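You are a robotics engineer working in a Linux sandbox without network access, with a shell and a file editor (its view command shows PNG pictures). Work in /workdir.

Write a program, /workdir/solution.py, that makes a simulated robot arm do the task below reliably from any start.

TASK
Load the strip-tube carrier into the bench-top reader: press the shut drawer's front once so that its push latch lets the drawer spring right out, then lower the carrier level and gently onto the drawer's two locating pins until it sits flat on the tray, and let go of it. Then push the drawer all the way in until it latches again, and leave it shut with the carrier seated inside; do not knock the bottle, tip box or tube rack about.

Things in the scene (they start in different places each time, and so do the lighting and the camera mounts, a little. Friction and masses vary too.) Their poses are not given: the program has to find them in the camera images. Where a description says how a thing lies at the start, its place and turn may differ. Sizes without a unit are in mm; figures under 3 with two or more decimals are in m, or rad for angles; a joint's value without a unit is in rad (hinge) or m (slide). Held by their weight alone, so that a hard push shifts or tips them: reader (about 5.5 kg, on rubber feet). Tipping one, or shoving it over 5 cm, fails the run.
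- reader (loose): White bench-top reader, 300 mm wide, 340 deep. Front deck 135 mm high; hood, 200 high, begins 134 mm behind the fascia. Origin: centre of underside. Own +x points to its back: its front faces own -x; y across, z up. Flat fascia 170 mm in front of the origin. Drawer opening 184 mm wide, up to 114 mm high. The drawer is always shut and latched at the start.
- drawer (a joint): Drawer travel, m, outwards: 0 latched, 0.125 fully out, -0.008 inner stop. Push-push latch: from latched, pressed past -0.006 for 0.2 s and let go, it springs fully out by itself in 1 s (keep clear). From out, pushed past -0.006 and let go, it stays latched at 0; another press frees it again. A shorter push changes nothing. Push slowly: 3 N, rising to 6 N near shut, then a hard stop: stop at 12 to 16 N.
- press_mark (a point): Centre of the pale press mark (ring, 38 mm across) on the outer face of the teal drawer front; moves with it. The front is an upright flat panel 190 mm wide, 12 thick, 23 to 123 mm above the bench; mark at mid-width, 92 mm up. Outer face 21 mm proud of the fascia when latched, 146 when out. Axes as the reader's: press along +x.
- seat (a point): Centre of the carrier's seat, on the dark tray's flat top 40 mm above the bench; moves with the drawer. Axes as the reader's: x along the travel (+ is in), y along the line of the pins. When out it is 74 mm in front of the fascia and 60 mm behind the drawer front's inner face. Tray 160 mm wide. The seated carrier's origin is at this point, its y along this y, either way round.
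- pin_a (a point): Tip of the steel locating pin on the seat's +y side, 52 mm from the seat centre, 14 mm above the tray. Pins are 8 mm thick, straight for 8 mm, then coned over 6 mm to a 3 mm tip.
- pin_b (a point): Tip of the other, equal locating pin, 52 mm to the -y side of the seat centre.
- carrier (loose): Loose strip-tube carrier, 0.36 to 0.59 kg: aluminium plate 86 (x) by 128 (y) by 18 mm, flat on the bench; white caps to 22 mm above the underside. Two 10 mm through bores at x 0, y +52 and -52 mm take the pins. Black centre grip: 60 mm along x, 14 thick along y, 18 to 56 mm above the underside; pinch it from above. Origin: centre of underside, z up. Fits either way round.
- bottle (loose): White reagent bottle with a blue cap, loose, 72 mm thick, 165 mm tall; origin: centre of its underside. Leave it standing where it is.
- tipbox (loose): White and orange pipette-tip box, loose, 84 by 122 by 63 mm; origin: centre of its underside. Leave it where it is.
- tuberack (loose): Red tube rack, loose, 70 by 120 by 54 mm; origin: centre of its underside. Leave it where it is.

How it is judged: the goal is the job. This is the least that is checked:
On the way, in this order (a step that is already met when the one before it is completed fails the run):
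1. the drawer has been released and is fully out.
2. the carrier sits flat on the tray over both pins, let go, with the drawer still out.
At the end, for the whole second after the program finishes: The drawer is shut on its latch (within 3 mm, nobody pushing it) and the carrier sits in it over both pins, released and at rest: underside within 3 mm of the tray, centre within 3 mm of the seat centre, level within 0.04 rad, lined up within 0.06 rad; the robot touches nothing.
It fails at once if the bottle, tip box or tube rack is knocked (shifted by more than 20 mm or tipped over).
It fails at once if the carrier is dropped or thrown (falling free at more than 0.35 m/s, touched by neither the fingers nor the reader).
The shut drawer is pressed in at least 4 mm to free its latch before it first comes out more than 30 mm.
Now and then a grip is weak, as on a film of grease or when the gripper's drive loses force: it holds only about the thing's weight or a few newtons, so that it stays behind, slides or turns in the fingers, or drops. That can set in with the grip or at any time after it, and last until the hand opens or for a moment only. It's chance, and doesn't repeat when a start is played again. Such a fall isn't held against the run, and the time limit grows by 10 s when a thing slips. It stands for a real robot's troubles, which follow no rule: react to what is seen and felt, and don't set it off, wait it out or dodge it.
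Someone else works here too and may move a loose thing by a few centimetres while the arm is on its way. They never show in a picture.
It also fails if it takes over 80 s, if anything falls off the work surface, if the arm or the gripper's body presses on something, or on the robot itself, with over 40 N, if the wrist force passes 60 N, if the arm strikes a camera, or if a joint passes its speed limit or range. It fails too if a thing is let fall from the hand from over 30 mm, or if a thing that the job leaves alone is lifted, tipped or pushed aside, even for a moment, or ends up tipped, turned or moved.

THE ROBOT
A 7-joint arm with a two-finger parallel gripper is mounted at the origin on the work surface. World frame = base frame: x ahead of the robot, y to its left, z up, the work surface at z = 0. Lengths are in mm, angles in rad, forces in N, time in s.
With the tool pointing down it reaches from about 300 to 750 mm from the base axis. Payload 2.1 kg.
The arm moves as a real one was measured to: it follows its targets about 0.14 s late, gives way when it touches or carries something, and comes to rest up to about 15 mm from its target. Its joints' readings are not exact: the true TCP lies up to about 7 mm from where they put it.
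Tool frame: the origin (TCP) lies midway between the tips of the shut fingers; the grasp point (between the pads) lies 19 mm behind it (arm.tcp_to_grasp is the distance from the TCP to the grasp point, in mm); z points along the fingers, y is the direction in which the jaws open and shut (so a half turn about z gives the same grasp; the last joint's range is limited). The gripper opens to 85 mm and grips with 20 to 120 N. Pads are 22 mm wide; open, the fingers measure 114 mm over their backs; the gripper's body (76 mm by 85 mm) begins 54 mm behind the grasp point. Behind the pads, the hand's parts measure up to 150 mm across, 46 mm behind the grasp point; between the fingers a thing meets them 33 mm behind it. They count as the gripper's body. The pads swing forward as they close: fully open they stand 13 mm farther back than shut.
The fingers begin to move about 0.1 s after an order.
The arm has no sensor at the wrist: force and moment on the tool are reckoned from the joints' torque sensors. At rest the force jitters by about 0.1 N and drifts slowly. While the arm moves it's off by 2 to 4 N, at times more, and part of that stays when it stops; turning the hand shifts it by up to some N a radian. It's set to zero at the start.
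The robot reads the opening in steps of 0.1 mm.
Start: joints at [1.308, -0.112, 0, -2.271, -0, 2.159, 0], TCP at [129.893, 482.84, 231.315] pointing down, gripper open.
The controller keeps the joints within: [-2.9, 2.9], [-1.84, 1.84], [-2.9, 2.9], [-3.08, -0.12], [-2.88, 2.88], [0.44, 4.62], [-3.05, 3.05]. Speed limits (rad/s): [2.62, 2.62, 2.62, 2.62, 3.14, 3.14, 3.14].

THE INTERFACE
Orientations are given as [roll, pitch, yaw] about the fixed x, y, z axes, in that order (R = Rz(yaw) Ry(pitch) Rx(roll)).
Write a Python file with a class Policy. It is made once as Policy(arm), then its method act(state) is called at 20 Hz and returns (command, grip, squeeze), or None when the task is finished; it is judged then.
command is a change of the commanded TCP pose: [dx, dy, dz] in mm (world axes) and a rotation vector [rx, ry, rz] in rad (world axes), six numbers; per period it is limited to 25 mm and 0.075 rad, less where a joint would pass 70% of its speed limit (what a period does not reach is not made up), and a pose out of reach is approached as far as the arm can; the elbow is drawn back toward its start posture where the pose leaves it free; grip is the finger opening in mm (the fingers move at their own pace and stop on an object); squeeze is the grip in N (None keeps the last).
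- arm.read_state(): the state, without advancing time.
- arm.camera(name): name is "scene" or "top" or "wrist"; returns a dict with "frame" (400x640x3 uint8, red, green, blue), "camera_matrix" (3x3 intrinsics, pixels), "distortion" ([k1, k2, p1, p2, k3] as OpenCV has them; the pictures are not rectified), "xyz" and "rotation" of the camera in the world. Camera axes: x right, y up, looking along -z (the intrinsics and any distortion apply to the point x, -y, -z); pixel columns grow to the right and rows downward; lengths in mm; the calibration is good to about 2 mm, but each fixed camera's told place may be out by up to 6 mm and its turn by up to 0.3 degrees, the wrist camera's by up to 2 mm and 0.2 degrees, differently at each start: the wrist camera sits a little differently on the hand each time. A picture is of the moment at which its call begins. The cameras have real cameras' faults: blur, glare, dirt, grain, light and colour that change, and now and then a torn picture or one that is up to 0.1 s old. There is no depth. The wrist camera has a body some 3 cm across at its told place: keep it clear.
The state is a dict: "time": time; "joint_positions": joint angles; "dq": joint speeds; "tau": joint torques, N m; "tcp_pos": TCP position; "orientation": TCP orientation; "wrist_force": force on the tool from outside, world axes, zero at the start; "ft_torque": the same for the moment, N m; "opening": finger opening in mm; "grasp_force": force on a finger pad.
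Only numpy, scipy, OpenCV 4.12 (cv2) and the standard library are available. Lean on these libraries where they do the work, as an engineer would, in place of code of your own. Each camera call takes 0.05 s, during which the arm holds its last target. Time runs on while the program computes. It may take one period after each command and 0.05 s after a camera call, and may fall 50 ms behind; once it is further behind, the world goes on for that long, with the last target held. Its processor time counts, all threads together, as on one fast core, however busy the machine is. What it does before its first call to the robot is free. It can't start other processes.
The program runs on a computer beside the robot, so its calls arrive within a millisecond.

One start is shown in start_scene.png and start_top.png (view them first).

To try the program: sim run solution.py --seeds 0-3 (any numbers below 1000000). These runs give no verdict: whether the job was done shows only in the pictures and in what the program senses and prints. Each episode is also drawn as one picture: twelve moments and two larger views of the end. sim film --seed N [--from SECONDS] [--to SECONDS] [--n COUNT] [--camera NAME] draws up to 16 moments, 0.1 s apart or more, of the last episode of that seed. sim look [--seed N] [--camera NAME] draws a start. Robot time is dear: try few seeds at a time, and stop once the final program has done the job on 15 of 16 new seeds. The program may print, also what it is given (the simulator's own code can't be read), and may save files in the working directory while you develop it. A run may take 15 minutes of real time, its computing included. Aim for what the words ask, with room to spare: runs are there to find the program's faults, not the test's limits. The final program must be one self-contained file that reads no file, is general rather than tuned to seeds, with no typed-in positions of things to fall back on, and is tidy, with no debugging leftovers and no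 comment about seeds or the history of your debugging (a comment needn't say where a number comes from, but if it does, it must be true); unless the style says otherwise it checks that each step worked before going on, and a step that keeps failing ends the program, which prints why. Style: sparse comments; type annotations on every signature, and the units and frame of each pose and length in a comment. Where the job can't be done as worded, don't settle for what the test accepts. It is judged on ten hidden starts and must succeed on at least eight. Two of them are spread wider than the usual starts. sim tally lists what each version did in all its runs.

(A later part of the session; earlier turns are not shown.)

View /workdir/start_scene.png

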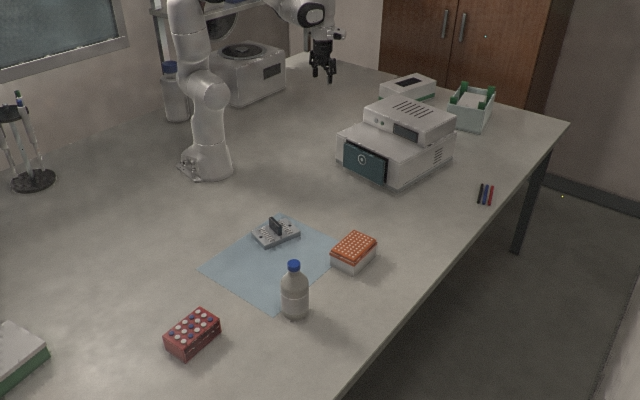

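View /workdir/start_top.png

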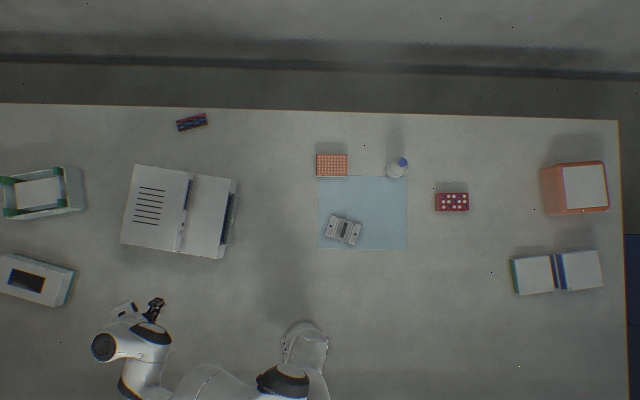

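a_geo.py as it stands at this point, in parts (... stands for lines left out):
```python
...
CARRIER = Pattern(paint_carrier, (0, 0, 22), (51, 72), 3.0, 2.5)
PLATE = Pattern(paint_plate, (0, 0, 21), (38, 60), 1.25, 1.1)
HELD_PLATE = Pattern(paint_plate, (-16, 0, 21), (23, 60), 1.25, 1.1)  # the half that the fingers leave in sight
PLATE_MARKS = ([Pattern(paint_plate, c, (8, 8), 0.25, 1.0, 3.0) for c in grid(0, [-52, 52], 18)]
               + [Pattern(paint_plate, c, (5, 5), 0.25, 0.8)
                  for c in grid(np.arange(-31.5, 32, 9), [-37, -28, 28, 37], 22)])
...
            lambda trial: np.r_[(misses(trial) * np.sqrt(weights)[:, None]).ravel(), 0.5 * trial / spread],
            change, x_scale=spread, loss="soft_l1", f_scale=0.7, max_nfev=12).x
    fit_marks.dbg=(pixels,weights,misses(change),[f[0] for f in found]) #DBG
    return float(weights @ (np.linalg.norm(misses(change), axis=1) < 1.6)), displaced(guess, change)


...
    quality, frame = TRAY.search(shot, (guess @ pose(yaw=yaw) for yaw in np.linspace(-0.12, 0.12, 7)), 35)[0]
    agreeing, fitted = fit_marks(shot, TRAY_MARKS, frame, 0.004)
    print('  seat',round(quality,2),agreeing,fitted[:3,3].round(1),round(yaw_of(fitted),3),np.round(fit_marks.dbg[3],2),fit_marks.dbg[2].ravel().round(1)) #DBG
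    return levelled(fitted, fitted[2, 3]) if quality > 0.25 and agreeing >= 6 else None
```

```bash
cd /workdir; python3 - <<'E'
s=open('a_geo.py').read()
s=s.replace("grid(0, [-52, 52], 18)","grid(0, [-52, 52], 17)").replace("axis=1) < 1.6","axis=1) < 2")
s=s.replace("    return levelled(fitted, fitted[2, 3]) if quality > 0.25 and agreeing >= 6 else None","    sound = quality > 0.25 and agreeing >= 7 and abs(fitted[2, 3] - guess[2, 3]) < 15\n    return levelled(fitted, fitted[2, 3]) if sound else None")
open('a_geo.py','w').write(s)
E
cat > c_pol.py <<'E'
# Motion

PERIOD = 0.05  # s
FLIP = pose(roll=np.pi)  # the "hand" frame in the TCP frame: z up the fingers, the wrist camera on its -x side
LOAD_SAG = 7.0  # mm along world z by which the carrier's weight pulls the arm down
SQUEEZE = 80.0  # N


class Setback(Exception):
    """A step went wrong and may be tried again."""


class GiveUp(Exception):
    """The job cannot go on."""


class Robot:
    """Moves the hand; an integral trim takes out the soft arm's sag and stiction."""

    def __init__(self, arm: Any) -> None:
        self.arm = arm
        self.sense(arm.read_state())
        self.goal = self.hand.copy()  # wanted hand pose, mm, world
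        self.sent = self.hand.copy()  # commanded hand pose, mm, world
        self.goals = deque([self.goal] * 9, maxlen=9)
        self.trim = np.zeros(6)  # mm and rad, world axes
        self.trimming = np.ones(6)
        self.opening = 85.0  # mm
        self.carrying = False
        self.mount = relative(self.hand, self.look("wrist", 1).pose)  # wrist camera's pose, mm, hand frame

    def sense(self, state: dict) -> None:
        self.state = state
        self.hand = pose(*state["tcp_pos"], *state["orientation"][::-1]) @ FLIP  # mm, world
        self.force = np.array(state["wrist_force"])  # N, world

    def command(self) -> tuple[Array, float, float]:
        self.goals.append(self.goal)
        recent = np.linalg.norm(difference(self.goal, self.goals[0]) * [1, 1, 1, 300, 300, 300])
        error = difference(self.goals[4], self.hand)
        unit = np.array([1, 1, 1, 0.004, 0.004, 0.004])
        rate = 2.2 * np.clip(error, -8 * unit, 8 * unit) + 2.5 * unit * np.tanh(error / unit)
        self.trim += PERIOD * self.trimming * rate / (1 + (recent / 25) ** 2)
        self.trim = np.clip(self.trim, -35 * unit, 35 * unit)
        step = difference(displaced(self.goal, self.trim), self.sent)
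        step /= max(1, np.linalg.norm(step[:3]) / 24, np.linalg.norm(step[3:]) / 0.072)
        self.sent = displaced(self.sent, step)
        LOG.append((self.state,self.hand,self.goal,self.trim.copy())) #DBG
        return step, self.opening, SQUEEZE

    def look(self, camera: str = "wrist", count: int = 3) -> Shot:
        pics=[self.arm.camera(camera) for _ in range(count)];SHOTS.append((self.state['time'],camera,pics));print('look',camera,round(self.state['time'],1),'err',difference(self.hand,self.goal).round(3),'F',self.force.round(1));return Shot(pics) #DBG
        return Shot([self.arm.camera(camera) for _ in range(count)])

    def tick(self) -> Steps:
        yield
        if self.carrying and self.state["opening"] < 7:
            self.carrying = False
            self.trim[2] -= LOAD_SAG
            self.halt()
            raise Setback("the carrier slipped out of the fingers")

    def halt(self) -> None:
        self.goal = self.hand.copy()
        self.goals.extend([self.goal] * 9)
        self.trimming[:] = 1

    def wait(self, seconds: float) -> Steps:
        for _ in range(round(seconds / PERIOD)):
            yield from self.tick()

    def move(self, *waypoints: Array, speed: float = 300, limit: float = 25) -> Steps:
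        """Sweeps through hand poses (mm, world) at speed (mm/s); stops if the force changes by limit (N)."""
        knots = np.array([np.r_[p[:3, 3], Rotation.from_matrix(p[:3, :3]).as_euler("xyz")[::-1]]
                          for p in (self.goal, *waypoints)])
        bearing = np.arctan2(knots[:, 1], knots[:, 0])
        knots[:, 3] = bearing + (knots[:, 3] - bearing + np.pi) % (2 * np.pi) - np.pi  # keeps the last joint in range
        legs = np.diff(knots, axis=0)
        spans = np.maximum(np.linalg.norm(legs[:, :3], axis=1) / speed, np.linalg.norm(legs[:, 3:], axis=1) / 1.2)
        times = np.r_[0, np.cumsum(spans + 1e-6)]
        clock = np.arange(-3 * PERIOD, times[-1] + 4 * PERIOD, PERIOD)
        path = ndimage.uniform_filter1d([np.interp(clock, times, axis) for axis in knots.T], 7, mode="nearest")
        start = self.force
        for point in path.T[1:]:
            self.goal = pose(*point)
            yield from self.tick()
            if min(np.linalg.norm(self.force - start), np.linalg.norm(self.force)) > limit:
                self.halt()
                raise Setback("the hand ran into something")

    def settle(self, tolerance: float = 3.0, timeout: float = 1.0) -> Steps:
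        """Waits until the hand is still and within tolerance (mm) of its goal, or for timeout (s)."""
        calm = 0
        for _ in range(round(timeout / PERIOD)):
            before = self.hand
            yield from self.tick()
            error = np.linalg.norm(difference(self.goal, self.hand) * [1, 1, 0.6, 40, 40, 60])
            motion = np.linalg.norm(difference(self.hand, before) * [1, 1, 1, 150, 150, 150])
            calm = calm + 1 if error < tolerance and motion < min(0.3 * tolerance, 0.5) else 0
            if calm == 2:
                return

    def press(self, direction: Array, distance: float, speed: float, force: float, give: float) -> Steps:
        """Advances along a world direction by at most distance (mm) at speed (mm/s).

        Returns whether it was stopped: by force (N), or with the hand give (mm) behind its goal.
        """
        for _ in range(round(distance / (speed * PERIOD))):
            self.goal = displaced(self.goal, np.r_[direction * speed * PERIOD, 0, 0, 0])
            before = self.force
            yield from self.tick()
            behind = (self.goal - self.hand)[:3, 3] @ direction
            if -(self.force + before) @ direction / 2 > force or behind > give:
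                return True
        return False


# The job

TRAVEL = 125.0  # mm by which the drawer comes out, along the front's -x
SEAT = pose(72, 0, 40)  # mm, front frame
FRONT_VIEW = pose(-35, 0, 175, pitch=-0.3)  # hand pose, mm, front frame
GRASP = pose(z=28)  # hand pose, mm, carrier frame
CRUISE = 190.0  # mm above the bench: the empty hand clears the deck and the bottle
UP = np.array([0.0, 0.0, 1.0])  # world


class Policy:
    def __init__(self, arm: Any) -> None:
        self.robot = Robot(arm)
        self.front = np.eye(4)  # the latched drawer's front frame, mm, world
        self.seat = np.eye(4)  # the open drawer's seat, mm, world
        self.carrier = np.eye(4)  # where the carrier was last known to be, mm, world
        self.held = np.eye(4)  # the gripped carrier, mm, hand frame
        self.bottle: Array | None = None  # x and y, mm, world
        self.boxes = np.empty((0, 2))  # x and y, mm, world
        self.steps = self.job()

    def act(self, state: dict) -> tuple[Array, float, float] | None:
        self.robot.sense(state)
        if self.robot.carrying:
            self.carrier = self.robot.hand @ self.held
        try:
            next(self.steps)
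        except StopIteration:
            print("Done: the carrier is seated and the drawer is latched.")
            dump() #DBG
            return None
        except (GiveUp, Setback) as reason:
            print(f"Stopped: {reason}.")
            dump() #DBG
            return None
        return self.robot.command()

    def job(self) -> Steps:
        yield from self.attempt("find the reader and the carrier", self.survey)
        over_hood = 270  # mm above the bench
        yield from self.robot.move(levelled(self.robot.hand, over_hood), levelled(self.front @ FRONT_VIEW, over_hood),
                                   self.front @ FRONT_VIEW, speed=380)
        yield from self.attempt("measure the drawer front", self.measure_front)
        if self.drawer_clearance(self.carrier) < 40:
            yield from self.attempt("move the carrier out of the drawer's way", self.clear_way)
        yield from self.attempt("open the drawer", self.open_drawer)
        yield from self.attempt("find the pins", self.measure_seat)
        yield from self.attempt("seat the carrier", self.load, tries=5)
        yield from self.attempt("shut the drawer", self.shut_drawer)

    def attempt(self, aim: str, step: Callable[[], Steps], tries: int = 3) -> Steps:
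        for _ in range(tries):
            try:
                print('==',aim,round(self.robot.state['time'],1)) #DBG
                yield from step()
                return
            except Setback as reason:
                print(f"At {self.robot.state['time']:.1f} s, trying to {aim}: {reason}.")
            if self.robot.carrying:
                try:
                    yield from self.park()
                except Setback as reason:
                    print(f"While setting the carrier down: {reason}.")
            if self.robot.carrying:
                raise GiveUp("the carrier cannot be set down")
        raise GiveUp(f"could not {aim} in {tries} tries")

    # Layout

    def survey(self) -> Steps:
        yield
        top, scene = self.robot.look("top"), self.robot.look("scene")
        front = find_front(scene)
        if front is None:
            raise Setback("no drawer front in the scene picture")
        candidates = [c for c in carrier_candidates(top, scene)
                      if np.any(abs(relative(front, c)[:2, 3] - [210, 0]) > [250, 200])]
        if not candidates:
            raise Setback("no carrier in the top picture")
        self.front, self.carrier = front, candidates[0]
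        self.bottle, self.boxes = find_bottle(top, scene), find_boxes(top)

    def drawer_clearance(self, carrier: Array) -> float:
        """Gap (mm) from the reader and its drawer's sweep to a carrier (mm, world) with the hand on it."""
        outline = apply(relative(self.front, carrier), grid([-45, 0, 45], [-75, -25, 25, 75], 0))[:, :2]
        blocks = (((-TRAVEL / 2, 0), (TRAVEL / 2, 95)), ((191, 0), (170, 150)))  # centre and half size, mm, front frame
        return min(np.linalg.norm(np.maximum(abs(outline - c) - half, 0), axis=1).min() for c, half in blocks)

    def bottle_distance(self, start: Array, end: Array) -> float:
        """Level distance (mm) from the bottle's axis to the line between two poses (mm, world)."""
        if self.bottle is None:
            return np.inf
        return float(cdist(np.linspace(start[:2, 3], end[:2, 3], 20), [self.bottle]).min())

    def best_way_round(self, carrier: Array) -> Array:
        """The carrier's pose (mm, world) or its half turn, whichever suits the wrist and its camera."""
        def cost(option: Array) -> float:
            wrist = yaw_of(relative(pose(yaw=np.arctan2(option[1, 3], option[0, 3])), option))
            camera = option @ GRASP @ self.robot.mount
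            return (abs(yaw_of(relative(self.robot.hand, option))) + abs(yaw_of(relative(self.front, option))) / 2
                    + 20 * (abs(wrist) > 2.7) + 10 * (self.bottle_distance(camera, camera) < 80))

        return min((carrier, carrier @ pose(yaw=np.pi)), key=cost)

    def free_spot(self) -> Array:
        """The nearest pose (mm, world) on the bench with room for the carrier and the hand."""
        here = levelled(self.carrier, 0)
        for shift in sorted(grid(np.arange(-300, 301, 25), np.arange(-300, 301, 25), 0), key=np.linalg.norm):
            spot = pose(*shift) @ here
            if (350 < np.hypot(*spot[:2, 3]) < 680 and self.drawer_clearance(spot) > 55
                    and self.bottle_distance(spot, spot) > 150 and np.all(cdist(self.boxes, [spot[:2, 3]]) > 105)):
                return spot
        raise GiveUp("there is no free place for the carrier on the bench")

    def travel(self, *waypoints: Array) -> Steps:
        """Takes the empty hand over everything in front of the hood to hand poses (mm, world)."""
        robot, first = self.robot, waypoints[0]
        if np.linalg.norm((first - robot.goal)[:2, 3]) > 20 or abs(yaw_of(relative(robot.goal, first))) > 0.3:
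            waypoints = (*(pose(z=max(CRUISE - p[2, 3], 0)) @ p for p in (robot.goal, first)), *waypoints)
        yield from robot.move(*waypoints)
        yield from robot.settle()

    # Drawer

    def view_front(self, out: float) -> Steps:
        """Looks for the drawer front, out (mm) from latched; returns its pose (mm, world) or None."""
        expected = self.front @ pose(-out)
        yield from self.travel(expected @ FRONT_VIEW)
        return find_front(self.robot.look(), expected)

    def measure_front(self) -> Steps:
        front = yield from self.view_front(0)
        if front is None:
            front = find_front(self.robot.look("scene"))
            self.front = self.front if front is None else front
            raise Setback("no drawer front in the wrist picture")
        self.front = front

    def push_drawer(self, out: float) -> Steps:
        """Pushes the drawer from out (mm) to its inner stop and backs away faster than it can spring."""
        robot, inward = self.robot, self.front[:3, 0]
        lead = 10  # mm along the front's x from the TCP to the edge of the pads
        side, height = 0.0, 92.0  # mm, front frame
        if self.bottle is not None:
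            x, y, _ = relative(self.front, pose(*self.bottle))[:3, 3]
            if -330 < x < 0 and abs(y) < 135:
                side, height = -np.sign(y) * min(135 - abs(y), 65), 105.0
        robot.opening = 0
        yield from self.travel(self.front @ pose(-out - lead - 18, side, height, pitch=-0.3))
        rest = -robot.force @ inward
        robot.trimming[:] = 0
        if out:
            yield from robot.press(inward, out + 5, 50, rest + 13, 45)
        stopped = yield from robot.press(inward, 90, 22, rest + 13, 45)
        yield from robot.wait(0.35)
        depth = relative(self.front, robot.hand)[0, 3] + lead
        print('  pushed',depth,rest,-robot.force@inward,relative(self.front, robot.hand)[:3,3],relative(self.front, robot.goal)[:3,3]) #DBG
        yield from robot.move(self.front @ pose(min(depth, 0) - 45, side, height + 10, pitch=-0.3),
                              self.front @ pose(-TRAVEL, side) @ FRONT_VIEW, speed=350)
        robot.trimming[:] = 1
        yield from robot.wait(0.4)
        if not stopped or depth < -4:
            raise Setback(f"the drawer did not reach its inner stop ({depth:.0f} mm past latched)")

    def open_drawer(self) -> Steps:
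        yield from self.push_drawer(0)
        front = yield from self.view_front(TRAVEL)
        if front is None:
            shut = yield from self.view_front(0)
            if shut is not None:
                self.front = shut
                raise Setback("the latch did not let go")

    def measure_seat(self) -> Steps:
        expected = self.front @ pose(-TRAVEL) @ SEAT
        self.robot.opening = 85
        yield from self.travel(expected @ pose(5, 0, 105))
        seat = find_seat(self.robot.look(), expected)
        if seat is None:
            raise Setback("no pins in the wrist picture")
        print('  seat vs front',relative(expected, seat)[:3,3],yaw_of(relative(expected, seat))) #DBG
        if relative(expected, seat)[0, 3] > 15:
            raise Setback("the drawer is not fully out")
        self.seat = seat
        self.front = levelled(seat @ pose(TRAVEL - SEAT[0, 3]), 0)

    def shut_drawer(self) -> Steps:
        yield from self.push_drawer(TRAVEL)
        front = yield from self.view_front(0)
        if front is None or relative(self.front, front)[0, 3] < -15:
            raise Setback("the drawer did not stay latched")

    # Carrier

    def spot_carrier(self, guess: Array) -> Steps:
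        """Looks down on a guess (mm, world); returns the carrier's pose (mm, world) or None."""
        guess = levelled(self.best_way_round(guess), 0)
        yield from self.travel(guess @ pose(z=CRUISE))
        shot = self.robot.look()
        on_tray = guess @ pose(z=SEAT[2, 3] + 5)
        leaning = list(product((0, -0.35, 0.35), repeat=2))
        searches = [(guess, 60, 0.3), (guess, 110, np.pi / 2), (guess, 70, 0.45, (12, 28), leaning)]
        if self.drawer_clearance(guess) < 20:
            searches.insert(0, (on_tray, 60, 0.45, (0, 10)))
            searches.insert(3, (on_tray, 60, 0.45, (8, 24), leaning))
        return next((c for c in (find_plate(shot, *search) for search in searches) if c is not None), None)

    def locate_carrier(self) -> Steps:
        robot = self.robot
        if robot.opening < 85:
            robot.opening = 85
            yield from robot.wait(0.4)
        carrier = yield from self.spot_carrier(self.carrier)
        if carrier is None:
            bearing = np.arctan2(robot.hand[1, 3], robot.hand[0, 3])
            drawn_in = pose(yaw=bearing - 0.7) @ pose(330, 0, 270, 1.5)  # out of the top camera's way, mm, world
            yield from self.travel(drawn_in)
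            for guess in carrier_candidates(robot.look("top"), robot.look("scene")):
                if carrier is None and relative(self.front, guess)[0, 3] < 0:
                    carrier = yield from self.spot_carrier(guess)
        if carrier is None:
            raise Setback("the carrier is not to be seen upright")
        self.carrier = self.best_way_round(carrier)

    def grasp_pose(self) -> Array:
        """Hand pose (mm, world) on the carrier's grip, leaning with it as far as the drawer leaves room."""
        roll, pitch, yaw = Rotation.from_matrix(self.carrier[:3, :3]).as_euler("xyz")
        lean = np.clip([pitch, roll], [-0.2, -0.4], [0.2, 0.4]) * (tilt_of(self.carrier) > 0.07)
        return pose(*(self.carrier @ GRASP)[:3, 3], yaw, *lean)

    def pick(self) -> Steps:
        robot = self.robot
        yield from self.travel(self.grasp_pose() @ pose(z=55))
        for _ in range(5):
            seen = find_plate(robot.look(), self.carrier, 45, 0.3)
            if seen is None:
                raise Setback("the carrier is no longer under the hand")
            self.carrier = seen
            grasp = self.grasp_pose()
            miss = relative(robot.hand, grasp)
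            lined_up = np.hypot(*miss[:2, 3]) < 5 and abs(yaw_of(miss)) < 0.06
            if lined_up and abs(miss[2, 3]) < 4:
                break
            detour = [] if lined_up else [robot.goal @ pose(z=45 + miss[2, 3]), grasp @ pose(z=45)]
            yield from robot.move(*detour, grasp, speed=110, limit=12)
            yield from robot.settle(1.5)
        else:
            raise Setback("the hand does not line up with the carrier's grip")
        robot.trimming[:] = 0
        robot.opening = 0
        for _ in range(25):
            before = robot.state["opening"]
            yield
            if before < 25 and before - robot.state["opening"] < 0.2:
                break
        yield from robot.wait(0.1)
        robot.trimming[:] = 1
        print('  gripped',robot.state['time'],robot.state['opening'],robot.state['grasp_force']) #DBG
        if not 9 < robot.state["opening"] < 19:
            raise Setback("the fingers did not close on the carrier's grip")
        self.held = relative(grasp, self.carrier)
        robot.carrying = True
        robot.trim[2] += LOAD_SAG
        self.measure_held(1)

    def measure_held(self, count: int = 3) -> Shot | None:
        """Updates the carrier's pose in the hand; returns the picture if the carrier was seen."""
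        shot = self.robot.look(count=count)
        hand = shot.pose @ np.linalg.inv(self.robot.mount)
        seen = find_plate(shot, hand @ self.held, 12, 0, held=True)
        if seen is None:
            turned = [(pitch, 0) for pitch in (0, -0.25, 0.25)]
            seen = find_plate(shot, hand @ self.held, 20, 0.075, (6, 0, -7, -14, -21), turned, held=True)
        if seen is None:
            return None
        self.held = relative(hand, seen)
        print('  held',difference(self.held,np.eye(4)).round(3),round(self.robot.state['grasp_force'],1),self.robot.state['opening']) #DBG
        if tilt_of(self.held) < 0.045:  # within the error of the fit
            self.held = levelled(self.held, self.held[2, 3])
        return shot

    def holding(self, carrier: Array) -> Array:
        """The hand pose that puts the gripped carrier at the given pose (both mm, world)."""
        return carrier @ np.linalg.inv(self.held)

    def lower(self, place: Array) -> Steps:
        """Lowers the carrier until it is borne; returns its height (mm) above the place (mm, world)."""
        robot = self.robot
        robot.trimming[2] = 0
        borne = robot.force[2] + 10
        height = self.carrier[2, 3] - place[2, 3]
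        yield from robot.press(-UP, max(height - 8, 0), 25, borne, 18)
        robot.trimming[:] = 0
        yield from robot.press(-UP, 45, 25, borne, 18)
        yield from robot.wait(0.15)
        print('  lowered',robot.state['time'],difference(self.carrier,place).round(3),robot.force,borne-10,(robot.goal-robot.hand)[:3,3]) #DBG
        robot.halt()
        return self.carrier[2, 3] - place[2, 3]

    def release(self) -> Steps:
        robot = self.robot
        robot.carrying = False
        robot.trim[2] -= LOAD_SAG
        robot.opening = 85
        yield from robot.wait(0.4)

    def carry_height(self, place: Array) -> float:
        """Height (mm above the bench) of the carrier's underside on its way to a place (mm, world)."""
        near_bottle = self.bottle is None or self.bottle_distance(self.carrier, place) < 150
        return 195.0 if near_bottle else 155.0

    def park(self) -> Steps:
        robot, spot = self.robot, self.free_spot()
        height = self.carry_height(spot)
        far = np.linalg.norm((spot - self.carrier)[:2, 3]) > 1
        over = [levelled(self.carrier, height), levelled(spot, height)] if far else []
        yield from robot.move(*map(self.holding, [*over, spot @ pose(z=20)]), speed=200)
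        yield from robot.settle()
        yield from self.lower(spot)
        yield from self.release()

    def clear_way(self) -> Steps:
        yield from self.locate_carrier()
        if self.drawer_clearance(self.carrier) < 40:
            yield from self.pick()
            yield from self.park()
            yield from self.locate_carrier()
        if self.drawer_clearance(self.carrier) < 20:
            raise Setback("the carrier is still in the drawer's way")

    def check_seat(self, shot: Shot) -> None:
        """Follows the reader if the end of the tray, seen past the carrier, is not where it was."""
        quality, seat = TRAY_END.match(shot, self.seat, 2.5)
        print('  trayend',quality,relative(self.seat,seat)[:3,3]) #DBG
        if quality < 0.5:
            quality, seat = TRAY_END.search(shot, (self.seat @ pose(yaw=a) for a in np.linspace(-0.15, 0.15, 21)), 40)[0]
            if quality > 0.75:
                self.front = seat @ relative(self.seat, self.front)
                self.seat = seat

    def insert(self) -> Steps:
        robot = self.robot
        height = self.carry_height(self.seat)
        if np.linalg.norm((self.seat - self.carrier)[:2, 3]) > 30 or tilt_of(self.held) > 0.2:
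            yield from robot.move(pose(z=height - self.carrier[2, 3]) @ robot.goal,
                                  self.holding(levelled(self.seat, height)), speed=250)
            yield from robot.settle()
            shot = self.measure_held()
            if shot is not None:
                self.check_seat(shot)
        else:
            yield from robot.move(pose(z=25) @ robot.goal, speed=100)
        for x, y in ((0, 0), (0, 0), (3, 0), (-3, 0), (0, 3), (0, -3)):  # mm, seat frame
            if tilt_of(self.held) > 0.25:
                raise Setback("the carrier has turned in the fingers")
            over_pins = self.seat @ pose(x, y, 23)
            yield from robot.move(self.holding(over_pins), speed=120, limit=12)
            yield from robot.settle(2.0)
            if self.measure_held() is None:
                raise Setback("the carrier is not to be seen in the hand")
            robot.goal = self.holding(over_pins)
            yield from robot.settle(0.9, 2.0)
            print('  aligned',robot.state['time'],difference(self.carrier,over_pins).round(3)) #DBG
            if (yield from self.lower(self.seat)) < 4.5:
                yield from self.release()
                return
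        raise Setback("the bores do not go over the pins")

    def is_seated(self) -> bool:
        offset = relative(self.seat, self.carrier)  # mm, seat frame
        print('  seated?',difference(offset,np.eye(4)).round(3)) #DBG
        return (np.hypot(*offset[:2, 3]) < 3 and abs(offset[2, 3]) < 4 and tilt_of(offset) < 0.07
                and abs(np.sin(yaw_of(offset))) < 0.04)

    def load(self) -> Steps:
        yield from self.locate_carrier()
        if self.is_seated():
            return
        yield from self.pick()
        yield from self.insert()
        yield from self.travel(self.seat @ pose(5, 0, 105))
        seen = find_plate(self.robot.look(), self.seat, 15, 0.075)
        if seen is None:
            raise Setback("the carrier is not to be seen on the seat")
        self.carrier = seen
        if not self.is_seated():
            raise Setback("the carrier does not sit flat over both pins")
import pickle,time #DBG
LOG=[];SHOTS=[];np.set_printoptions(precision=3,suppress=True) #DBG
def dump(): n=f'data/r_{time.time_ns()}.pkl';pickle.dump((LOG,SHOTS),open(n,'wb'));print('DUMP',n) #DBG
E
cat > build.sh <<'E'
cat a_geo.py b_front.py c_pol.py > dev.py; grep -v '#DBG' dev.py > solution.py
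E
cat > go.sh <<'E'
sh build.sh; sim run dev.py --seeds $1 > run_$1.log
awk '/^seed [0-9]+:/{s=$2;sub(":","",s)} /DUMP/{print "mv",$2,"data/run_" s ".pkl"}' run_$1.log | sh
E
sh go.sh 0-1; cat run_0-1.log
```

```text
seed 0: stopped at 80.00 s: out of time (80.0 s, 9.85 s of it while the program computed)
  peaks (forces smoothed over 0.04 s; joint_speed as a share of its limit): {'wrist_N': 15.19, 'joint_speed': 0.47}
  printed:
    look wrist 0.0 err [0. 0. 0. 0. 0. 0.] F [0. 0. 0.]
    == find the reader and the carrier 0.1
    look top 0.1 err [-0.015  0.033  0.013  0.    -0.     0.   ] F [ 0.  -0.1  0. ]
    look scene 0.1 err [-0.015  0.033  0.013  0.    -0.     0.   ] F [ 0.  -0.1  0. ]
      front [483.84 103.08   1.34] 0.47
      cands [(504, -42, 1.92, 0.66), (522, 444, 1.4, 0.54), (366, 240, 1.4, 0.51)]
      bottle 0.3 [ 580. -500.]
    == measure the drawer front 2.8
    look wrist 3.7 err [ 0.438 -0.357  2.342  0.004 -0.006 -0.001] F [-2.   0.8 -0.3]
      front [496.22  93.61   1.33] 0.99
    == move the carrier out of the drawer's way 3.7
    look wrist 5.6 err [ 1.167 -0.357 -0.518 -0.001 -0.003  0.002] F [-4.6  0.7 -0.6]
      plate 0.24 4.0 [530.5 -49.6  60.4] [-0.086  0.298  2.019] [-1.8 -0.3 -4.5  1. ]
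      plate 0.23 6.0 [514.3 -21.5  42.7] [ 0.076 -0.129  1.897] [ 2.9  0.5 -2.8 -1.7]
      plate 0.22 5.0 [521.7 -40.   59.5] [0.045 0.258 1.989] [ 2.6  5.5 -2.5  3.8]
      plate 0.41 36.0 [500.6 -38.6   4.8] [-0.032  0.006  1.945] [ 0.3  0.4  0.3 -0. ]
    look wrist 7.5 err [ 2.693  0.164  1.006  0.002 -0.001 -0.001] F [-1.9 -0.3 -1.6]
      plate 0.54 36.0 [500.8 -39.1   4.4] [-0.026  0.028  1.946] [ 0.5  0.8  0.1 -0.1]
    look wrist 9.5 err [ 1.317  0.719 -1.756  0.004 -0.003  0.   ] F [-4.1 -0.9  0.1]
      plate 0.45 35.0 [500.6 -39.4   4.2] [-0.007  0.028  1.949] [ 0.9  1.5  0.3 -0.5]
      gripped 10.4417 12.705 79.87715721130371
    look wrist 10.4 err [ 1.498  1.174 -1.539  0.008  0.     0.001] F [-5.  -1.   2.4]
      plate 0.48 31.0 [502.4 -39.    4. ] [-0.028  0.042  1.936] [ 0.4  0.4  0.2 -0.5]
      held [ -2.003  -0.351 -26.77   -0.025   0.049  -0.01 ] 79.9 12.705
      lowered 15.0917 [ 5.051 -1.022  5.594 -0.002 -0.017 -0.001] [-6.539  0.249  3.869] -4.402724512719042 [ -4.6     0.971 -18.09 ]
    look wrist 17.1 err [-0.316  0.214 -0.006  0.    -0.    -0.001] F [-2.3 -0.1  0.5]
      plate 0.53 38.0 [ 456.1 -165.8    5.9] [-0.017  0.004  1.956] [-0.   0.   0.3 -0.2]
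    == open the drawer 17.1
      pushed 4.321673674074387 0.3290270555884447 14.38799324207879 [-5.678  0.604 93.107] [23.7 -0.  92. ]
    look wrist 24.1 err [-0.054  1.528 -0.274  0.001 -0.003  0.013] F [ 0.7 -0.  -0.1]
      front [467.18 -28.61   1.35] 1.24
    == find the pins 24.1
    look wrist 26.0 err [-0.774  0.384  1.771 -0.    -0.002  0.004] F [-1.7 -0.6  0.6]
      seat 0.88 10.0 [483.4  38.   43.3] 1.34 [0.88 0.86 0.98 0.98 0.98 0.96] [-0.   0.3 -0.   0.3 -0.  -0.5 -0.  -0.4  0.3 -0.7 -0.  -0.3]
      seat vs front [-4.078 -0.619  3.303] 0.00714410601077792
    == seat the carrier 26.0
    look wrist 28.3 err [ 0.642 -1.437 -2.533 -0.     0.003  0.001] F [-3.8  1.1 -0.6]
      plate 0.49 35.0 [ 456.  -165.2    4.9] [-0.019 -0.005  1.957] [0.1 0.6 0.3 0. ]
      seated? [-204.077  -19.834  -38.364   -0.017   -0.011    0.616]
    look wrist 29.8 err [-1.64   0.428  2.544 -0.001 -0.002  0.   ] F [-4.6  0.1 -1.2]
      plate 0.53 38.0 [ 456.3 -166.2    5.4] [-0.012  0.028  1.956] [-0.1 -0.   0.8  0. ]
    look wrist 31.8 err [ 2.18  -0.191 -0.62   0.001 -0.001  0.   ] F [-4.  -0.4 -0.4]
      plate 0.46 37.0 [ 456.3 -165.7    4.2] [-0.011  0.021  1.954] [ 0.2  0.6  0.1 -0.6]
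      gripped 32.6917 12.584 79.5885980129242
    look wrist 32.7 err [ 2.316 -0.091 -0.399  0.003 -0.002 -0.   ] F [-4.4 -1.4  0.3]
      plate 0.49 29.0 [ 458.  -164.7    4.1] [-0.02   0.024  1.951] [ 0.4  0.5 -0.  -0.6]
      held [  0.877  -0.249 -28.898  -0.017   0.026  -0.004] 79.6 12.584
    look wrist 35.5 err [-0.983  1.946  0.603  0.005 -0.001 -0.002] F [-1.5 -1.2 -4.4]
      plate 0.31 16.0 [482.5  39.5 154.4] [0.012 0.07  1.347] [ 0.6 -0.1  0.2 -0.2]
      held [  0.26   -0.1   -29.705   0.011   0.076   0.005] 79.0 12.584
      trayend 0.94035804271698 [ 0. -0.  0.]
    look wrist 37.7 err [ 1.46  -0.275 -2.881  0.     0.002  0.001] F [-0.  -1.1 -2.9]
      plate 0.35 17.0 [484.8  38.1  64. ] [-0.004 -0.027  1.34 ] [ 0.4 -0.  -0.1 -0.5]
      held [  0.639  -0.145 -29.519   0.005   0.048   0.003] 79.0 12.584
      aligned 39.8417 [-0.736 -0.179  1.808 -0.002 -0.001 -0.001]
      lowered 41.5917 [ 0.898 -0.188  1.614 -0.003 -0.    -0.002] [-3.27   1.275  5.639] -4.39465194503952 [ -0.889   0.085 -18.62 ]
    look wrist 43.4 err [ 1.969 -0.392 -2.844 -0.001  0.006 -0.001] F [ 0.3  1.8 -0.1]
      plate 0.22 6.0 [484.3  37.8  43.3] [0.    0.001 1.34 ] [-0. -0.  0. -0.]
    At 43.4 s, trying to seat the carrier: the carrier is not to be seen on the seat.
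    == seat the carrier 43.4
    look wrist 45.0 err [-2.437 -0.165  1.307 -0.002 -0.002 -0.004] F [-1.1 -0.1 -1.3]
      plate 0.29 4.0 [456.2  40.7  57.9] [-0.199 -0.103  1.315] [-5.1  0.2 -3.1 -0.3]
      plate 0.23 4.0 [498.2  79.2  51.6] [-0.361 -0.213  1.236] [-2.  -4.2 -4.3 -2.5]
      plate 0.22 5.0 [452.   29.3  51.4] [-0.161  0.022  1.347] [ 1.5  3.1 -2.3 -0.2]
      plate 0.33 11.0 [443.1  54.1  -0.7] [ 0.115 -0.053  1.349] [-0.5 -0.  -1.  -2.9]
      plate 0.23 8.0 [450.2  49.7  17.3] [-0.234  0.1    1.358] [-4.3  0.2 -3.1 -1.5]
      plate 0.2 10.0 [438.3  49.2  10.7] [0.367 0.234 1.379] [ 3.1 -2.4  0.5  3.9]
      plate 0.33 11.0 [443.1  54.1  -0.7] [ 0.115 -0.053  1.349] [-0.5 -0.  -1.  -2.9]
      plate 0.28 1.0 [567.6 -79.1   0.3] [-0.    -0.     2.908] [-3.4 -2.2 -3.9 -3.1]
      plate 0.28 1.0 [567.6 -79.1   0.3] [ 0.     0.    -0.233] [-3.9 -3.1 -3.4 -2.2]
      plate 0.33 8.0 [451.5  37.5  75.7] [-0.414  0.071  1.355] [ 3.  -1.6  2.5 -3.7]
      plate 0.3 7.0 [445.8  28.8  59. ] [-0.317  0.354  1.419] [-4.1 -2.9  3.6 -3.6]
      plate 0.28 4.0 [520.3  46.7  89.3] [-0.513  0.029  1.223] [-4.8 -1.4 -0.   1.8]
      plate 0.29 10.0 [443.8  56.7  37.3] [0.052 0.153 1.372] [-3.1 -1.2 -3.8  0.6]
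      plate 0.29 8.0 [520.9  39.3  29. ] [ 0.464 -0.098  1.37 ] [-2.1  1.6  2.9 -3.7]
      plate 0.28 11.0 [449.8  69.9   0.6] [-0.019  0.316  1.399] [-1.2 -1.4 -2.8  1. ]
    look top 48.5 err [-2.102 -0.537  1.117 -0.003  0.003 -0.001] F [ 2.6 -1.2 -0.5]
    look scene 48.5 err [-2.102 -0.537  1.117 -0.003  0.003 -0.001] F [ 2.6 -1.2 -0.5]
      cands [(543, 435, 1.4, 0.53), (555, 0, 1.4, 0.51), (420, 63, 1.4, 0.48)]
    look wrist 51.5 err [ 0.649  0.361 -0.438  0.     0.001  0.001] F [-1.9  1.1 -0.7]
      plate 0.31 10.0 [575.  -10.9  76.5] [0.306 0.244 1.335] [-2.1  4.2  0.1 -0. ]
      plate 0.3 10.0 [574.5 -11.2  76.7] [0.319 0.247 1.337] [-6.7 -2.9  0.  -0. ]
      plate 0.25 11.0 [574.2 -12.2  78.3] [0.32  0.263 1.334] [-3.4  2.1  0.  -0. ]
      plate 0.31 8.0 [588.9  31.    9.9] [-0.224 -0.177  1.336] [ 1.1 -0.9  0.  -0. ]
      plate 0.25 10.0 [589.   31.5  11.4] [-0.225 -0.253  1.347] [-5.1  0.4  0.  -0. ]
      plate 0.24 6.0 [506.3 -35.5  45.1] [-0.133  0.456  1.372] [-0.7 -2.1  1.6 -5.1]
      plate 0.31 8.0 [588.9  30.8  10.1] [-0.222 -0.172  1.335] [ 0.8  4.9  0.  -0. ]
      plate 0.26 4.0 [666.6 -19.  -18.8] [0.017 0.033 1.616] [ 3.2 -3.9 -4.1  0.1]
      plate 0.25 10.0 [589.   31.5  11.4] [-0.225 -0.253  1.347] [-5.1  0.4  0.  -0. ]
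      plate 0.31 9.0 [559.4 -25.   79. ] [0.634 0.499 1.334] [ 2.1 -0.3 -0.  -0. ]
      plate 0.31 8.0 [509.   18.8  71.7] [ 0.397 -0.058  1.331] [ 3.2 -2.8  0.5 -2.3]
      plate 0.3 7.0 [580.5 -16.2  93.7] [0.07  0.519 1.333] [-9.6  2.3 -0.1  0. ]
      plate 0.33 7.0 [588.9  29.8  11.9] [-0.248 -0.074  1.333] [-2.5  1.3  0.  -0.1]
      plate 0.32 8.0 [587.6  17.   48.4] [-0.394 -0.418  1.335] [-4.  -4.1  0.  -0.2]
      plate 0.32 9.0 [588.9  29.8  11.6] [-0.234 -0.084  1.333] [ 3.3  3.5 -0.  -0.1]
    look wrist 54.7 err [-0.235  0.528  0.597 -0.001 -0.002 -0.006] F [-0.3  0.4 -1. ]
      plate 0.3 7.0 [370.1  51.6  91.4] [ 0.17  -0.832  1.359] [  2.6   6.   19.4 -16.3]
      plate 0.29 6.0 [375.1  46.2  50.2] [-0.098 -0.01   1.337] [ 3.1  0.1 -7.4 -4.9]
      plate 0.25 2.0 [364.1  13.6  59.3] [0.021 0.02  1.323] [-2.4 -2.4 -2.1 -4.5]
      plate 0.27 6.0 [360.4  42.1 -34.2] [ 0.033 -0.157  1.326] [ 3.4  2.  -4.6  4.5]
      plate 0.24 7.0 [359.8  38.9 -28.6] [ 0.026 -0.036  1.326] [ 3.3  0.9 -6.1  4.1]
      plate 0.22 5.0 [465.7   2.6  -2.4] [0.121 0.07  1.479] [ 1.9 -1.7  2.2 -1.8]
      plate 0.27 6.0 [360.4  42.1 -34.2] [ 0.033 -0.157  1.326] [  3.4   2.  -10.6   4.5]
      plate 0.27 5.0 [381.2  93.8   9.1] [0.051 0.036 2.893] [ 1.5 -1.7  0.8  1.9]
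      plate 0.24 7.0 [366.9 109.7 -16. ] [ 0.07   0.161 -0.171] [ 3.8 -4.4 -1.8 -0.4]
      plate 0.31 9.0 [376.9  29.8  97.1] [-0.333  0.487  1.323] [ 0.   0.  20.2  0.3]
      plate 0.31 10.0 [452.3  58.3  72.7] [-0.044  0.009  1.329] [ 2.7 -4.  -1.2  0.7]
      plate 0.31 6.0 [444.5  47.4  65.1] [-0.254  0.148  1.336] [-1.4 -1.3 -0.3  2.6]
      plate 0.29 9.0 [364.6  41.3 123.8] [0.608 0.617 1.316] [ 7.  -5.5  5.3 46.1]
      plate 0.28 7.0 [433.1  45.4  10.8] [0.233 0.098 1.335] [-0.9 -2.3  1.1  3.4]
      plate 0.27 8.0 [374.   56.9  67.2] [ 0.057 -0.669  1.341] [ 1.7  2.8  5.7 -5.8]
    At 54.7 s, trying to seat the carrier: the carrier is not to be seen upright.
    == seat the carrier 54.7
    look wrist 57.4 err [ 0.603 -0.276  0.228  0.     0.001  0.004] F [-1.3  1.3  0.7]
      plate 0.24 7.0 [484.9  39.8  42.7] [-0.01  -0.101  1.336] [-0.   0.   0.1  0.1]
      plate 0.24 4.0 [517.7  78.2  42.8] [-0.175 -0.148  1.276] [-2.1  3.1  3.9 -2.6]
      plate 0.21 5.0 [502.9  57.8  73.4] [ 0.201 -0.016  1.579] [-1.2  2.8  0.8 -2.7]
      plate 0.32 7.0 [442.5  64.4  -6.4] [0.188 0.059 1.353] [ 2.1 -4.4 -1.7  2.1]
      plate 0.23 8.0 [443.6  38.1   5.3] [-0.11  0.1   1.37] [-3.1 -2.8 -2.5 -2.3]
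      plate 0.19 10.0 [441.1  62.   -4.4] [0.25  0.174 1.369] [ 2.9 -2.1 -1.4  3.4]
      plate 0.32 7.0 [442.5  64.4  -6.4] [0.188 0.059 1.353] [ 2.1 -4.4 -1.7  2.1]
      plate 0.27 4.0 [531.5 -74.4  52.4] [ 0.034 -0.078 -0.237] [-1.9 -1.7 -4.8  2.2]
      plate 0.27 4.0 [531.5 -74.4  52.4] [-0.034  0.078  2.904] [-4.8  2.2 -1.9 -1.7]
      plate 0.35 7.0 [449.4  39.3  63.1] [-0.319  0.107  1.361] [-4.5  0.7  3.  -3. ]
      plate 0.33 11.0 [447.9  36.1  60.2] [-0.298  0.318  1.411] [-4.3 -3.8  3.3  3.5]
      plate 0.27 13.0 [450.5  46.4  60.5] [-0.302 -0.412  1.237] [-5.1  4.3 -4.2  5. ]
      plate 0.33 10.0 [442.9  61.9  34.3] [ 0.136 -0.003  1.34 ] [-2.   2.5 -3.6  4. ]
      plate 0.31 6.0 [531.6  49.2  -2.6] [0.276 0.086 1.315] [ 2.2 -2.7  1.8 -1.5]
      plate 0.31 13.0 [436.9  41.5  30.2] [0.161 0.458 1.444] [-0.1 -5.   0.1  3.5]
    look top 61.1 err [-1.059 -0.737  1.061 -0.003 -0.003  0.   ] F [ 3.4 -2.7 -1.1]
    look scene 61.1 err [-1.059 -0.737  1.061 -0.003 -0.003  0.   ] F [ 3.4 -2.7 -1.1]
      cands [(543, 435, 1.4, 0.53), (558, 15, 1.4, 0.52), (420, 66, 1.4, 0.47)]
    look wrist 64.1 err [ 0.621  0.281 -0.643 -0.     0.001 -0.001] F [-1.7 -0.2  0.7]
      plate 0.31 7.0 [576.8  -6.8  74.1] [0.279 0.228 1.335] [ 0.3  9.2 -0.  -0. ]
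      plate 0.3 7.0 [576.8  -6.8  74. ] [0.28  0.231 1.334] [ 2.7 -2.3 -0.  -0. ]
      plate 0.27 3.0 [581.7 -44.4 113. ] [-0.455  0.351  1.333] [-26.2  23.7  -2.4  -9.9]
      plate 0.3 6.0 [580.1  40.6 -46.3] [ 0.29  -0.043  1.33 ] [ 4.1 -3.   0.  -0.1]
      plate 0.25 3.0 [578.3 -34.5  22.8] [0.02  0.066 1.349] [-2.2  2.9 -0.7 -3.3]
      plate 0.24 10.0 [588.5  23.7  26. ] [-0.3    0.121  1.343] [-3.7  3.9  0.   0. ]
      plate 0.3 6.0 [580.1  40.6 -46.3] [ 0.29  -0.043  1.33 ] [ 7.8 -7.9  0.  -0.1]
      plate 0.29 1.0 [666.8  -8.4   0. ] [0.    0.    1.621] [ 2.2 -2.  -3.5 -1.4]
      plate 0.26 4.0 [483.5  27.5  -2.7] [-0.419  0.133  2.805] [ 1.7  5.4 -4.7  6.6]
      plate 0.32 8.0 [510.6  27.1  82.1] [ 0.513 -0.096  1.34 ] [ 3.8 -2.6 -3.7  0.8]
      plate 0.31 10.0 [567.2 -16.2  73.5] [0.489 0.44  1.333] [13.4 -6.2  0.  -0. ]
      plate 0.31 7.0 [577.6 -10.2  82.8] [0.229 0.294 1.334] [-4.1 -1.4  0.1 -0. ]
      plate 0.33 8.0 [586.7  10.3  63.3] [-0.466 -0.504  1.341] [ 1.2 -2.1  0.  -0. ]
      plate 0.33 10.0 [588.5  22.8  28.6] [-0.321  0.128  1.334] [ 0.8  6.2  0.  -0. ]
      plate 0.32 8.0 [586.7  10.2  63.7] [-0.465 -0.507  1.34 ] [ 3.4 -5.9  0.  -0. ]
    look wrist 67.2 err [-0.074  0.508  0.623 -0.001 -0.002 -0.006] F [ 1.1  0.8 -1.7]
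      plate 0.3 7.0 [377.1  30.4  96.6] [-0.336  0.503  1.319] [ 0.1  0.1 15.3 -7.3]
      plate 0.3 8.0 [373.4  54.4  72.7] [ 0.033 -0.647  1.354] [2.5 1.5 6.6 3.8]
      plate 0.24 6.0 [376.8  29.7  98.8] [-0.335  0.506  1.321] [ 0.1  0.2 11.7 -8. ]
      plate 0.29 7.0 [421.1   6.8 -14.6] [-0.076  0.133  1.323] [-2.3 -2.3 -4.5 -5.8]
      plate 0.23 4.0 [359.6  34.9  13. ] [ 0.02  -0.099  1.329] [ 1.6 -5.5 -2.2  3.4]
      plate 0.21 3.0 [464.5   4.1  -0.3] [ 0.056 -0.044  1.48 ] [ 3.5 -1.  -2.4  3.8]
      plate 0.29 7.0 [421.1   6.8 -14.6] [-0.076  0.133  1.323] [-2.3 -2.3 -4.5 -5.8]
      plate 0.27 8.0 [378.7  89.   20.4] [ 0.237 -0.004  2.924] [-0.9 -1.3 -1.5  1.9]
      plate 0.23 3.0 [356.7 -13.3  22.5] [-0.293  0.352  1.333] [ -3.2  -1.9  -0.9 -11. ]
      plate 0.31 8.0 [381.9  27.   92.7] [-0.494  0.452  1.32 ] [ 0.3 -0.1  7.9 -0.4]
      plate 0.31 12.0 [440.7  37.6  63.2] [-0.167 -0.501  1.343] [-3.1  1.7  1.6  1.3]
      plate 0.3 9.0 [374.2  55.5  56.3] [ 0.029 -0.492  1.341] [ 4.1  0.9  9.1 -5.3]
      plate 0.29 10.0 [427.9  30.6  22.7] [0.291 0.189 1.347] [-0.2  0.1  2.8 -2.9]
      plate 0.29 10.0 [371.2  30.9  59.2] [-0.096  0.492  1.323] [ 2.3 -7.   3.4 13.4]
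      plate 0.28 6.0 [408.6  10.8  32.7] [0.453 0.032 1.328] [ 3.3 -2.8 -0.8  4.8]
    At 67.2 s, trying to seat the carrier: the carrier is not to be seen upright.
    == seat the carrier 67.2
    look wrist 70.0 err [ 0.576 -0.093  0.212  0.     0.001  0.003] F [-1.4  1.6 -0.6]
      plate 0.24 5.0 [488.7  65.8  68.8] [0.104 0.205 1.41 ] [-1.3 -3.5  1.8 -3.2]
      plate 0.23 6.0 [486.2  60.8  77.8] [0.158 0.258 1.461] [-1.7 -3.4  5.6 -4.1]
      plate 0.21 5.0 [535.8  71.9  46.5] [ 0.169 -0.072  1.467] [-1.3 -0.5  3.6 -1.6]
      plate 0.32 12.0 [442.8  64.1  -6.4] [0.174 0.041 1.346] [ 1.9 -4.9 -1.5  1.3]
      plate 0.24 9.0 [444.3  37.1   7.1] [-0.155  0.087  1.364] [-3.2 -2.5 -3.1 -3. ]
      plate 0.19 10.0 [442.2  63.6  -6.6] [0.197 0.061 1.351] [ 2.6  0.1 -1.7  1.2]
      plate 0.32 12.0 [442.8  64.1  -6.4] [0.174 0.041 1.346] [ 1.9 -4.9 -1.5  1.3]
      plate 0.27 0.0 [543.9 -73.9   0. ] [ 0.     0.    -0.233] [-6.6 -4.7 -1.6 -1. ]
      plate 0.27 0.0 [543.9 -73.9   0. ] [-0.    -0.     2.909] [-1.6 -1.  -6.6 -4.7]
      plate 0.35 8.0 [448.8  41.4  58.6] [-0.329 -0.013  1.337] [-4.3 -1.   3.2 -1.9]
      plate 0.33 9.0 [447.8  37.9  58.3] [-0.276  0.296  1.405] [-3.4 -3.6  2.6  3.4]
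      plate 0.27 9.0 [442.9  52.6  28.6] [-0.083 -0.141  1.305] [-0.3  6.  -1.9 -5.8]
      plate 0.33 6.0 [444.8  57.8  35.7] [-0.009  0.093  1.357] [-3.2 -2.8 -3.5  0.8]
      plate 0.31 11.0 [440.3  42.9  33.6] [0.02  0.323 1.41 ] [-2.7  1.8 -0.6  1.4]
      plate 0.31 7.0 [520.4  39.1  29.5] [ 0.462 -0.097  1.369] [-2.3  0.9  3.2 -2.3]
    look top 73.6 err [-1.069 -0.733  1.054 -0.003 -0.003 -0.   ] F [ 1.3 -1.8 -1.4]
    look scene 73.6 err [-1.069 -0.733  1.054 -0.003 -0.003 -0.   ] F [ 1.3 -1.8 -1.4]
      cands [(543, 435, 1.4, 0.54), (555, 0, 1.4, 0.52), (420, 66, 1.4, 0.48)]
    look wrist 76.6 err [ 0.479  0.289 -0.514 -0.     0.001  0.001] F [-2.7  1.1 -0.4]
      plate 0.31 8.0 [577.5 -13.3  84.3] [0.206 0.321 1.333] [-3.5 -2.7  0.  -0. ]
      plate 0.3 7.0 [575.2 -12.8  79.1] [0.286 0.308 1.335] [-1.4 -5.2 -0.  -0. ]
      plate 0.25 8.0 [576.6 -11.7  80.3] [0.25  0.268 1.334] [ 1.9 -4.5  0.1 -0. ]
      plate 0.31 7.0 [589.2  35.3   0.9] [-0.171 -0.306  1.338] [-6.2 -2.9  0.  -0.1]
      plate 0.25 9.0 [589.2  31.1  13.9] [-0.241 -0.378  1.343] [-8.4 -1.   0.  -0.1]
      plate 0.23 4.0 [510.5 -29.3  16.9] [-0.259  0.364  1.338] [ 3.2 -0.1  3.8 -2. ]
      plate 0.31 7.0 [589.1  35.1   1.1] [-0.169 -0.301  1.336] [-0.6  1.4  0.  -0.1]
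      plate 0.26 4.0 [663.3 -20.8 -11.8] [0.011 0.138 1.557] [ 2.8 -3.7 -8.3  1.8]
      plate 0.25 9.0 [589.2  31.1  13.9] [-0.241 -0.378  1.343] [-8.4 -1.   0.  -0.1]
      plate 0.31 9.0 [565.3 -18.8  74.1] [0.522 0.414 1.334] [-2.1  2.9  0.  -0. ]
      plate 0.31 8.0 [509.7  20.5  69.1] [ 0.361 -0.125  1.321] [ 3.  -2.2  0.  -4.7]
      plate 0.31 7.0 [578.  -12.3  82.4] [0.2   0.312 1.333] [-2.5 -1.4  0.  -0. ]
      plate 0.33 7.0 [589.   31.7   6.5] [-0.221 -0.071  1.329] [-3.6 -4.4 -0.  -0. ]
      plate 0.32 8.0 [587.3  15.2  51.3] [-0.408 -0.547  1.335] [-3.4 -0.5 -0.  -0.1]
      plate 0.32 8.0 [589.1  33.8   1.1] [-0.193 -0.119  1.334] [ 2.4 -4.2 -0.  -0. ]
    look wrist 79.3 err [-0.568  0.565  1.046 -0.001 -0.003 -0.006] F [ 0.2 -0.2 -1. ]
      plate 0.3 8.0 [375.8  32.6  99.9] [-0.288  0.437  1.324] [ 0.2 -0.1 22.5 -7.4]
      plate 0.3 7.0 [371.7  50.3  78.7] [0.068 0.257 1.329] [ 1.5 -3.3  7.6 -7. ]
      plate 0.25 9.0 [375.1  32.4 103.2] [-0.269  0.448  1.32 ] [ 0.1 -0.1 19.3 -5.8]
      plate 0.29 6.0 [416.9  11.4 -10.6] [0.167 0.007 1.329] [-1.9 -1.3 -3.8  0.2]
      plate 0.24 5.0 [360.9  20.4  24.1] [-0.15   0.372  1.346] [-1.8  2.3 -1.8  4.3]
      plate 0.22 3.0 [364.5   9.6  51.8] [-0.039  0.457  1.323] [ 0.3 -1.3  5.8 -4.6]
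      plate 0.29 7.0 [417.9  10.8 -14.4] [0.117 0.031 1.33 ] [-2.5 -1.7 -4.3 -0.3]
      plate 0.27 7.0 [380.   92.7  11.9] [ 0.201 -0.006  2.893] [ 1.  -0.7  2.3 -2.3]
      plate 0.24 5.0 [360.9  20.4  24.1] [-0.15   0.372  1.346] [-1.8  2.3 -1.8  4.3]
      plate 0.31 8.0 [441.3  36.8  61. ] [-0.224 -0.414  1.345] [-2.7  3.5  0.1  1. ]
      plate 0.3 9.0 [376.6  33.3  97.7] [-0.301  0.412  1.325] [ 0.2  0.1 12.8 -9.9]
      plate 0.3 10.0 [383.8  17.8  97.5] [-0.608  0.585  1.322] [  0.2   0.    1.1 -10.4]
      plate 0.29 11.0 [427.2  30.6  26.4] [0.313 0.201 1.348] [-0.   0.1  2.2 -2.5]
      plate 0.29 4.0 [410.9  11.3  20.8] [0.383 0.    1.325] [-0.3 -2.  -0.8  1.9]
      plate 0.29 9.0 [376.6  22.9  71.2] [-0.358  0.527  1.325] [-0.9  0.9  2.7 -6.4]
    At 79.3 s, trying to seat the carrier: the carrier is not to be seen upright.
    == seat the carrier 79.3
seed 1: ran (43.77 s, 0.37 s of it while the program computed)
  peaks (forces smoothed over 0.04 s; joint_speed as a share of its limit): {'wrist_N': 14.4, 'joint_speed': 0.37}
  printed:
    look wrist 0.0 err [0. 0. 0. 0. 0. 0.] F [0. 0. 0.]
    == find the reader and the carrier 0.1
    look top 0.1 err [ 0.019 -0.015 -0.014 -0.    -0.    -0.   ] F [ 0. -0.  0.]
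    look scene 0.1 err [ 0.019 -0.015 -0.014 -0.    -0.    -0.   ] F [ 0. -0.  0.]
      front [600.67 120.53   1.82] 0.55
      front [ 611.61 -416.67    1.57] 0.28
      cands [(471, -273, 2.44, 0.68), (561, 465, 1.75, 0.5), (702, -300, 1.57, 0.49)]
      bottle 0.17 [ 765. -130.]
    == measure the drawer front 3.0
    look wrist 4.3 err [2.132 1.205 0.854 0.009 0.    0.005] F [ 0.7  3.  -2.3]
      front [589.92 137.72   1.87] 1.27
    == open the drawer 4.3
      pushed 7.168313104153734 -1.934735873906649 11.527916531278072 [ -2.832  41.172 104.169] [ 22.6    46.187 105.   ]
    look wrist 11.9 err [ 3.793 -0.316 -2.025  0.001  0.001 -0.001] F [ 2.1  0.5 -1.7]
      front [618.21  14.08   1.84] 1.36
    == find the pins 11.9
    look wrist 13.9 err [-0.768  0.923  0.035 -0.    -0.001 -0.001] F [ 1.5  2.8 -0.4]
      seat 0.79 10.0 [602.6  82.1  44.1] 1.81 [0.92 0.9  0.96 0.96 0.77 0.81] [-0.  -0.1 -0.2 -0.1  0.  -0.1  0.2 -0.1  0.4  0.4  0.1  0.7]
      seat vs front [-3.862  4.203  4.09 ] -0.05904375568637061
    == seat the carrier 13.9
    look wrist 17.6 err [ 1.535 -2.068 -1.29  -0.003 -0.007 -0.002] F [-5.3  3.6 -0.9]
      plate 0.43 38.0 [ 478.5 -283.3    6.6] [-0.004 -0.005 -0.737] [-0.3  0.4  0.3 -0.1]
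      seated? [-325.712  207.022  -37.498   -0.008    0.004   -2.547]
    look wrist 19.1 err [-0.125  0.88   3.381  0.003 -0.004 -0.001] F [-5.4  1.6 -0.5]
      plate 0.59 38.0 [ 478.7 -283.6    5.1] [-0.007 -0.014 -0.739] [-0.4  0.4  0.4 -0. ]
    look wrist 20.4 err [-0.417  0.203 -1.912  0.001  0.002 -0.   ] F [-5.5  3.  -0. ]
      plate 0.45 36.0 [ 478.8 -283.6    4.5] [-0.002 -0.015 -0.736] [-0.2  1.2 -0.  -0. ]
      gripped 21.25 12.705 79.86449360847473
    look wrist 21.2 err [ 1.27   0.598 -1.362  0.004 -0.004 -0.004] F [-5.1  1.9 -0. ]
      plate 0.55 27.0 [ 479.  -283.9    4.5] [ 0.003 -0.012 -0.74 ] [ 0.1  0.1  0.5 -0.3]
      held [  0.293  -1.596 -27.228  -0.003  -0.012   0.003] 79.9 12.705
    look wrist 25.2 err [ 0.465  0.486 -0.183 -0.003 -0.     0.002] F [ 1.4  2.6 -3.6]
      plate 0.51 29.0 [603.3  83.3 155.2] [-0.007  0.002  1.808] [-0.9 -0.3  1.1 -0.4]
      held [  1.13   -1.841 -26.629  -0.007  -0.003  -0.002] 79.1 12.705
      trayend 0.9063588380813599 [-0.5 -0.   0. ]
    look wrist 27.4 err [ 1.576 -0.303 -1.882 -0.002  0.     0.001] F [ 2.1  1.6 -5.7]
      plate 0.45 29.0 [604.1  82.1  65.4] [-0.016  0.001  1.805] [-1.2 -0.4  0.9 -0.4]
      held [  1.245  -2.064 -26.975  -0.017  -0.     -0.006] 79.1 12.705
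      aligned 27.85 [ 0.019  0.042  0.446  0.    -0.001 -0.002]
      lowered 29.6 [-0.697  0.005  1.348 -0.    -0.011  0.   ] [1.261 2.94  4.749] -5.176395550083212 [  0.983  -0.012 -18.329]
    look wrist 31.6 err [-1.963  0.033 -0.939  0.001  0.     0.004] F [-0.3  1.2  0.7]
      plate 0.61 38.0 [601.8  81.8  46.4] [-0.012  0.011  1.815] [-0.8  0.7  0.4  0.7]
      seated? [-0.099  0.853  2.331 -0.012  0.011  0.006]
    == shut the drawer 31.6
      pushed 8.31568258074702 -1.1388933307293907 12.35446332507731 [ -1.684  22.252 105.085] [ 27.6    27.367 105.   ]
    look wrist 42.2 err [ 2.432 -1.524 -3.065  0.001  0.002 -0.002] F [1.3 2.  0.8]
      front [590.33 137.27   1.87] 1.26
    Done: the carrier is seated and the drawer is latched.
    DUMP data/r_1799188549357890818.pkl
seed 0 drawn, picture: /workdir/pics/film_16_0.png
seed 1 drawn, picture: /workdir/pics/film_16_1.png
2 run
```

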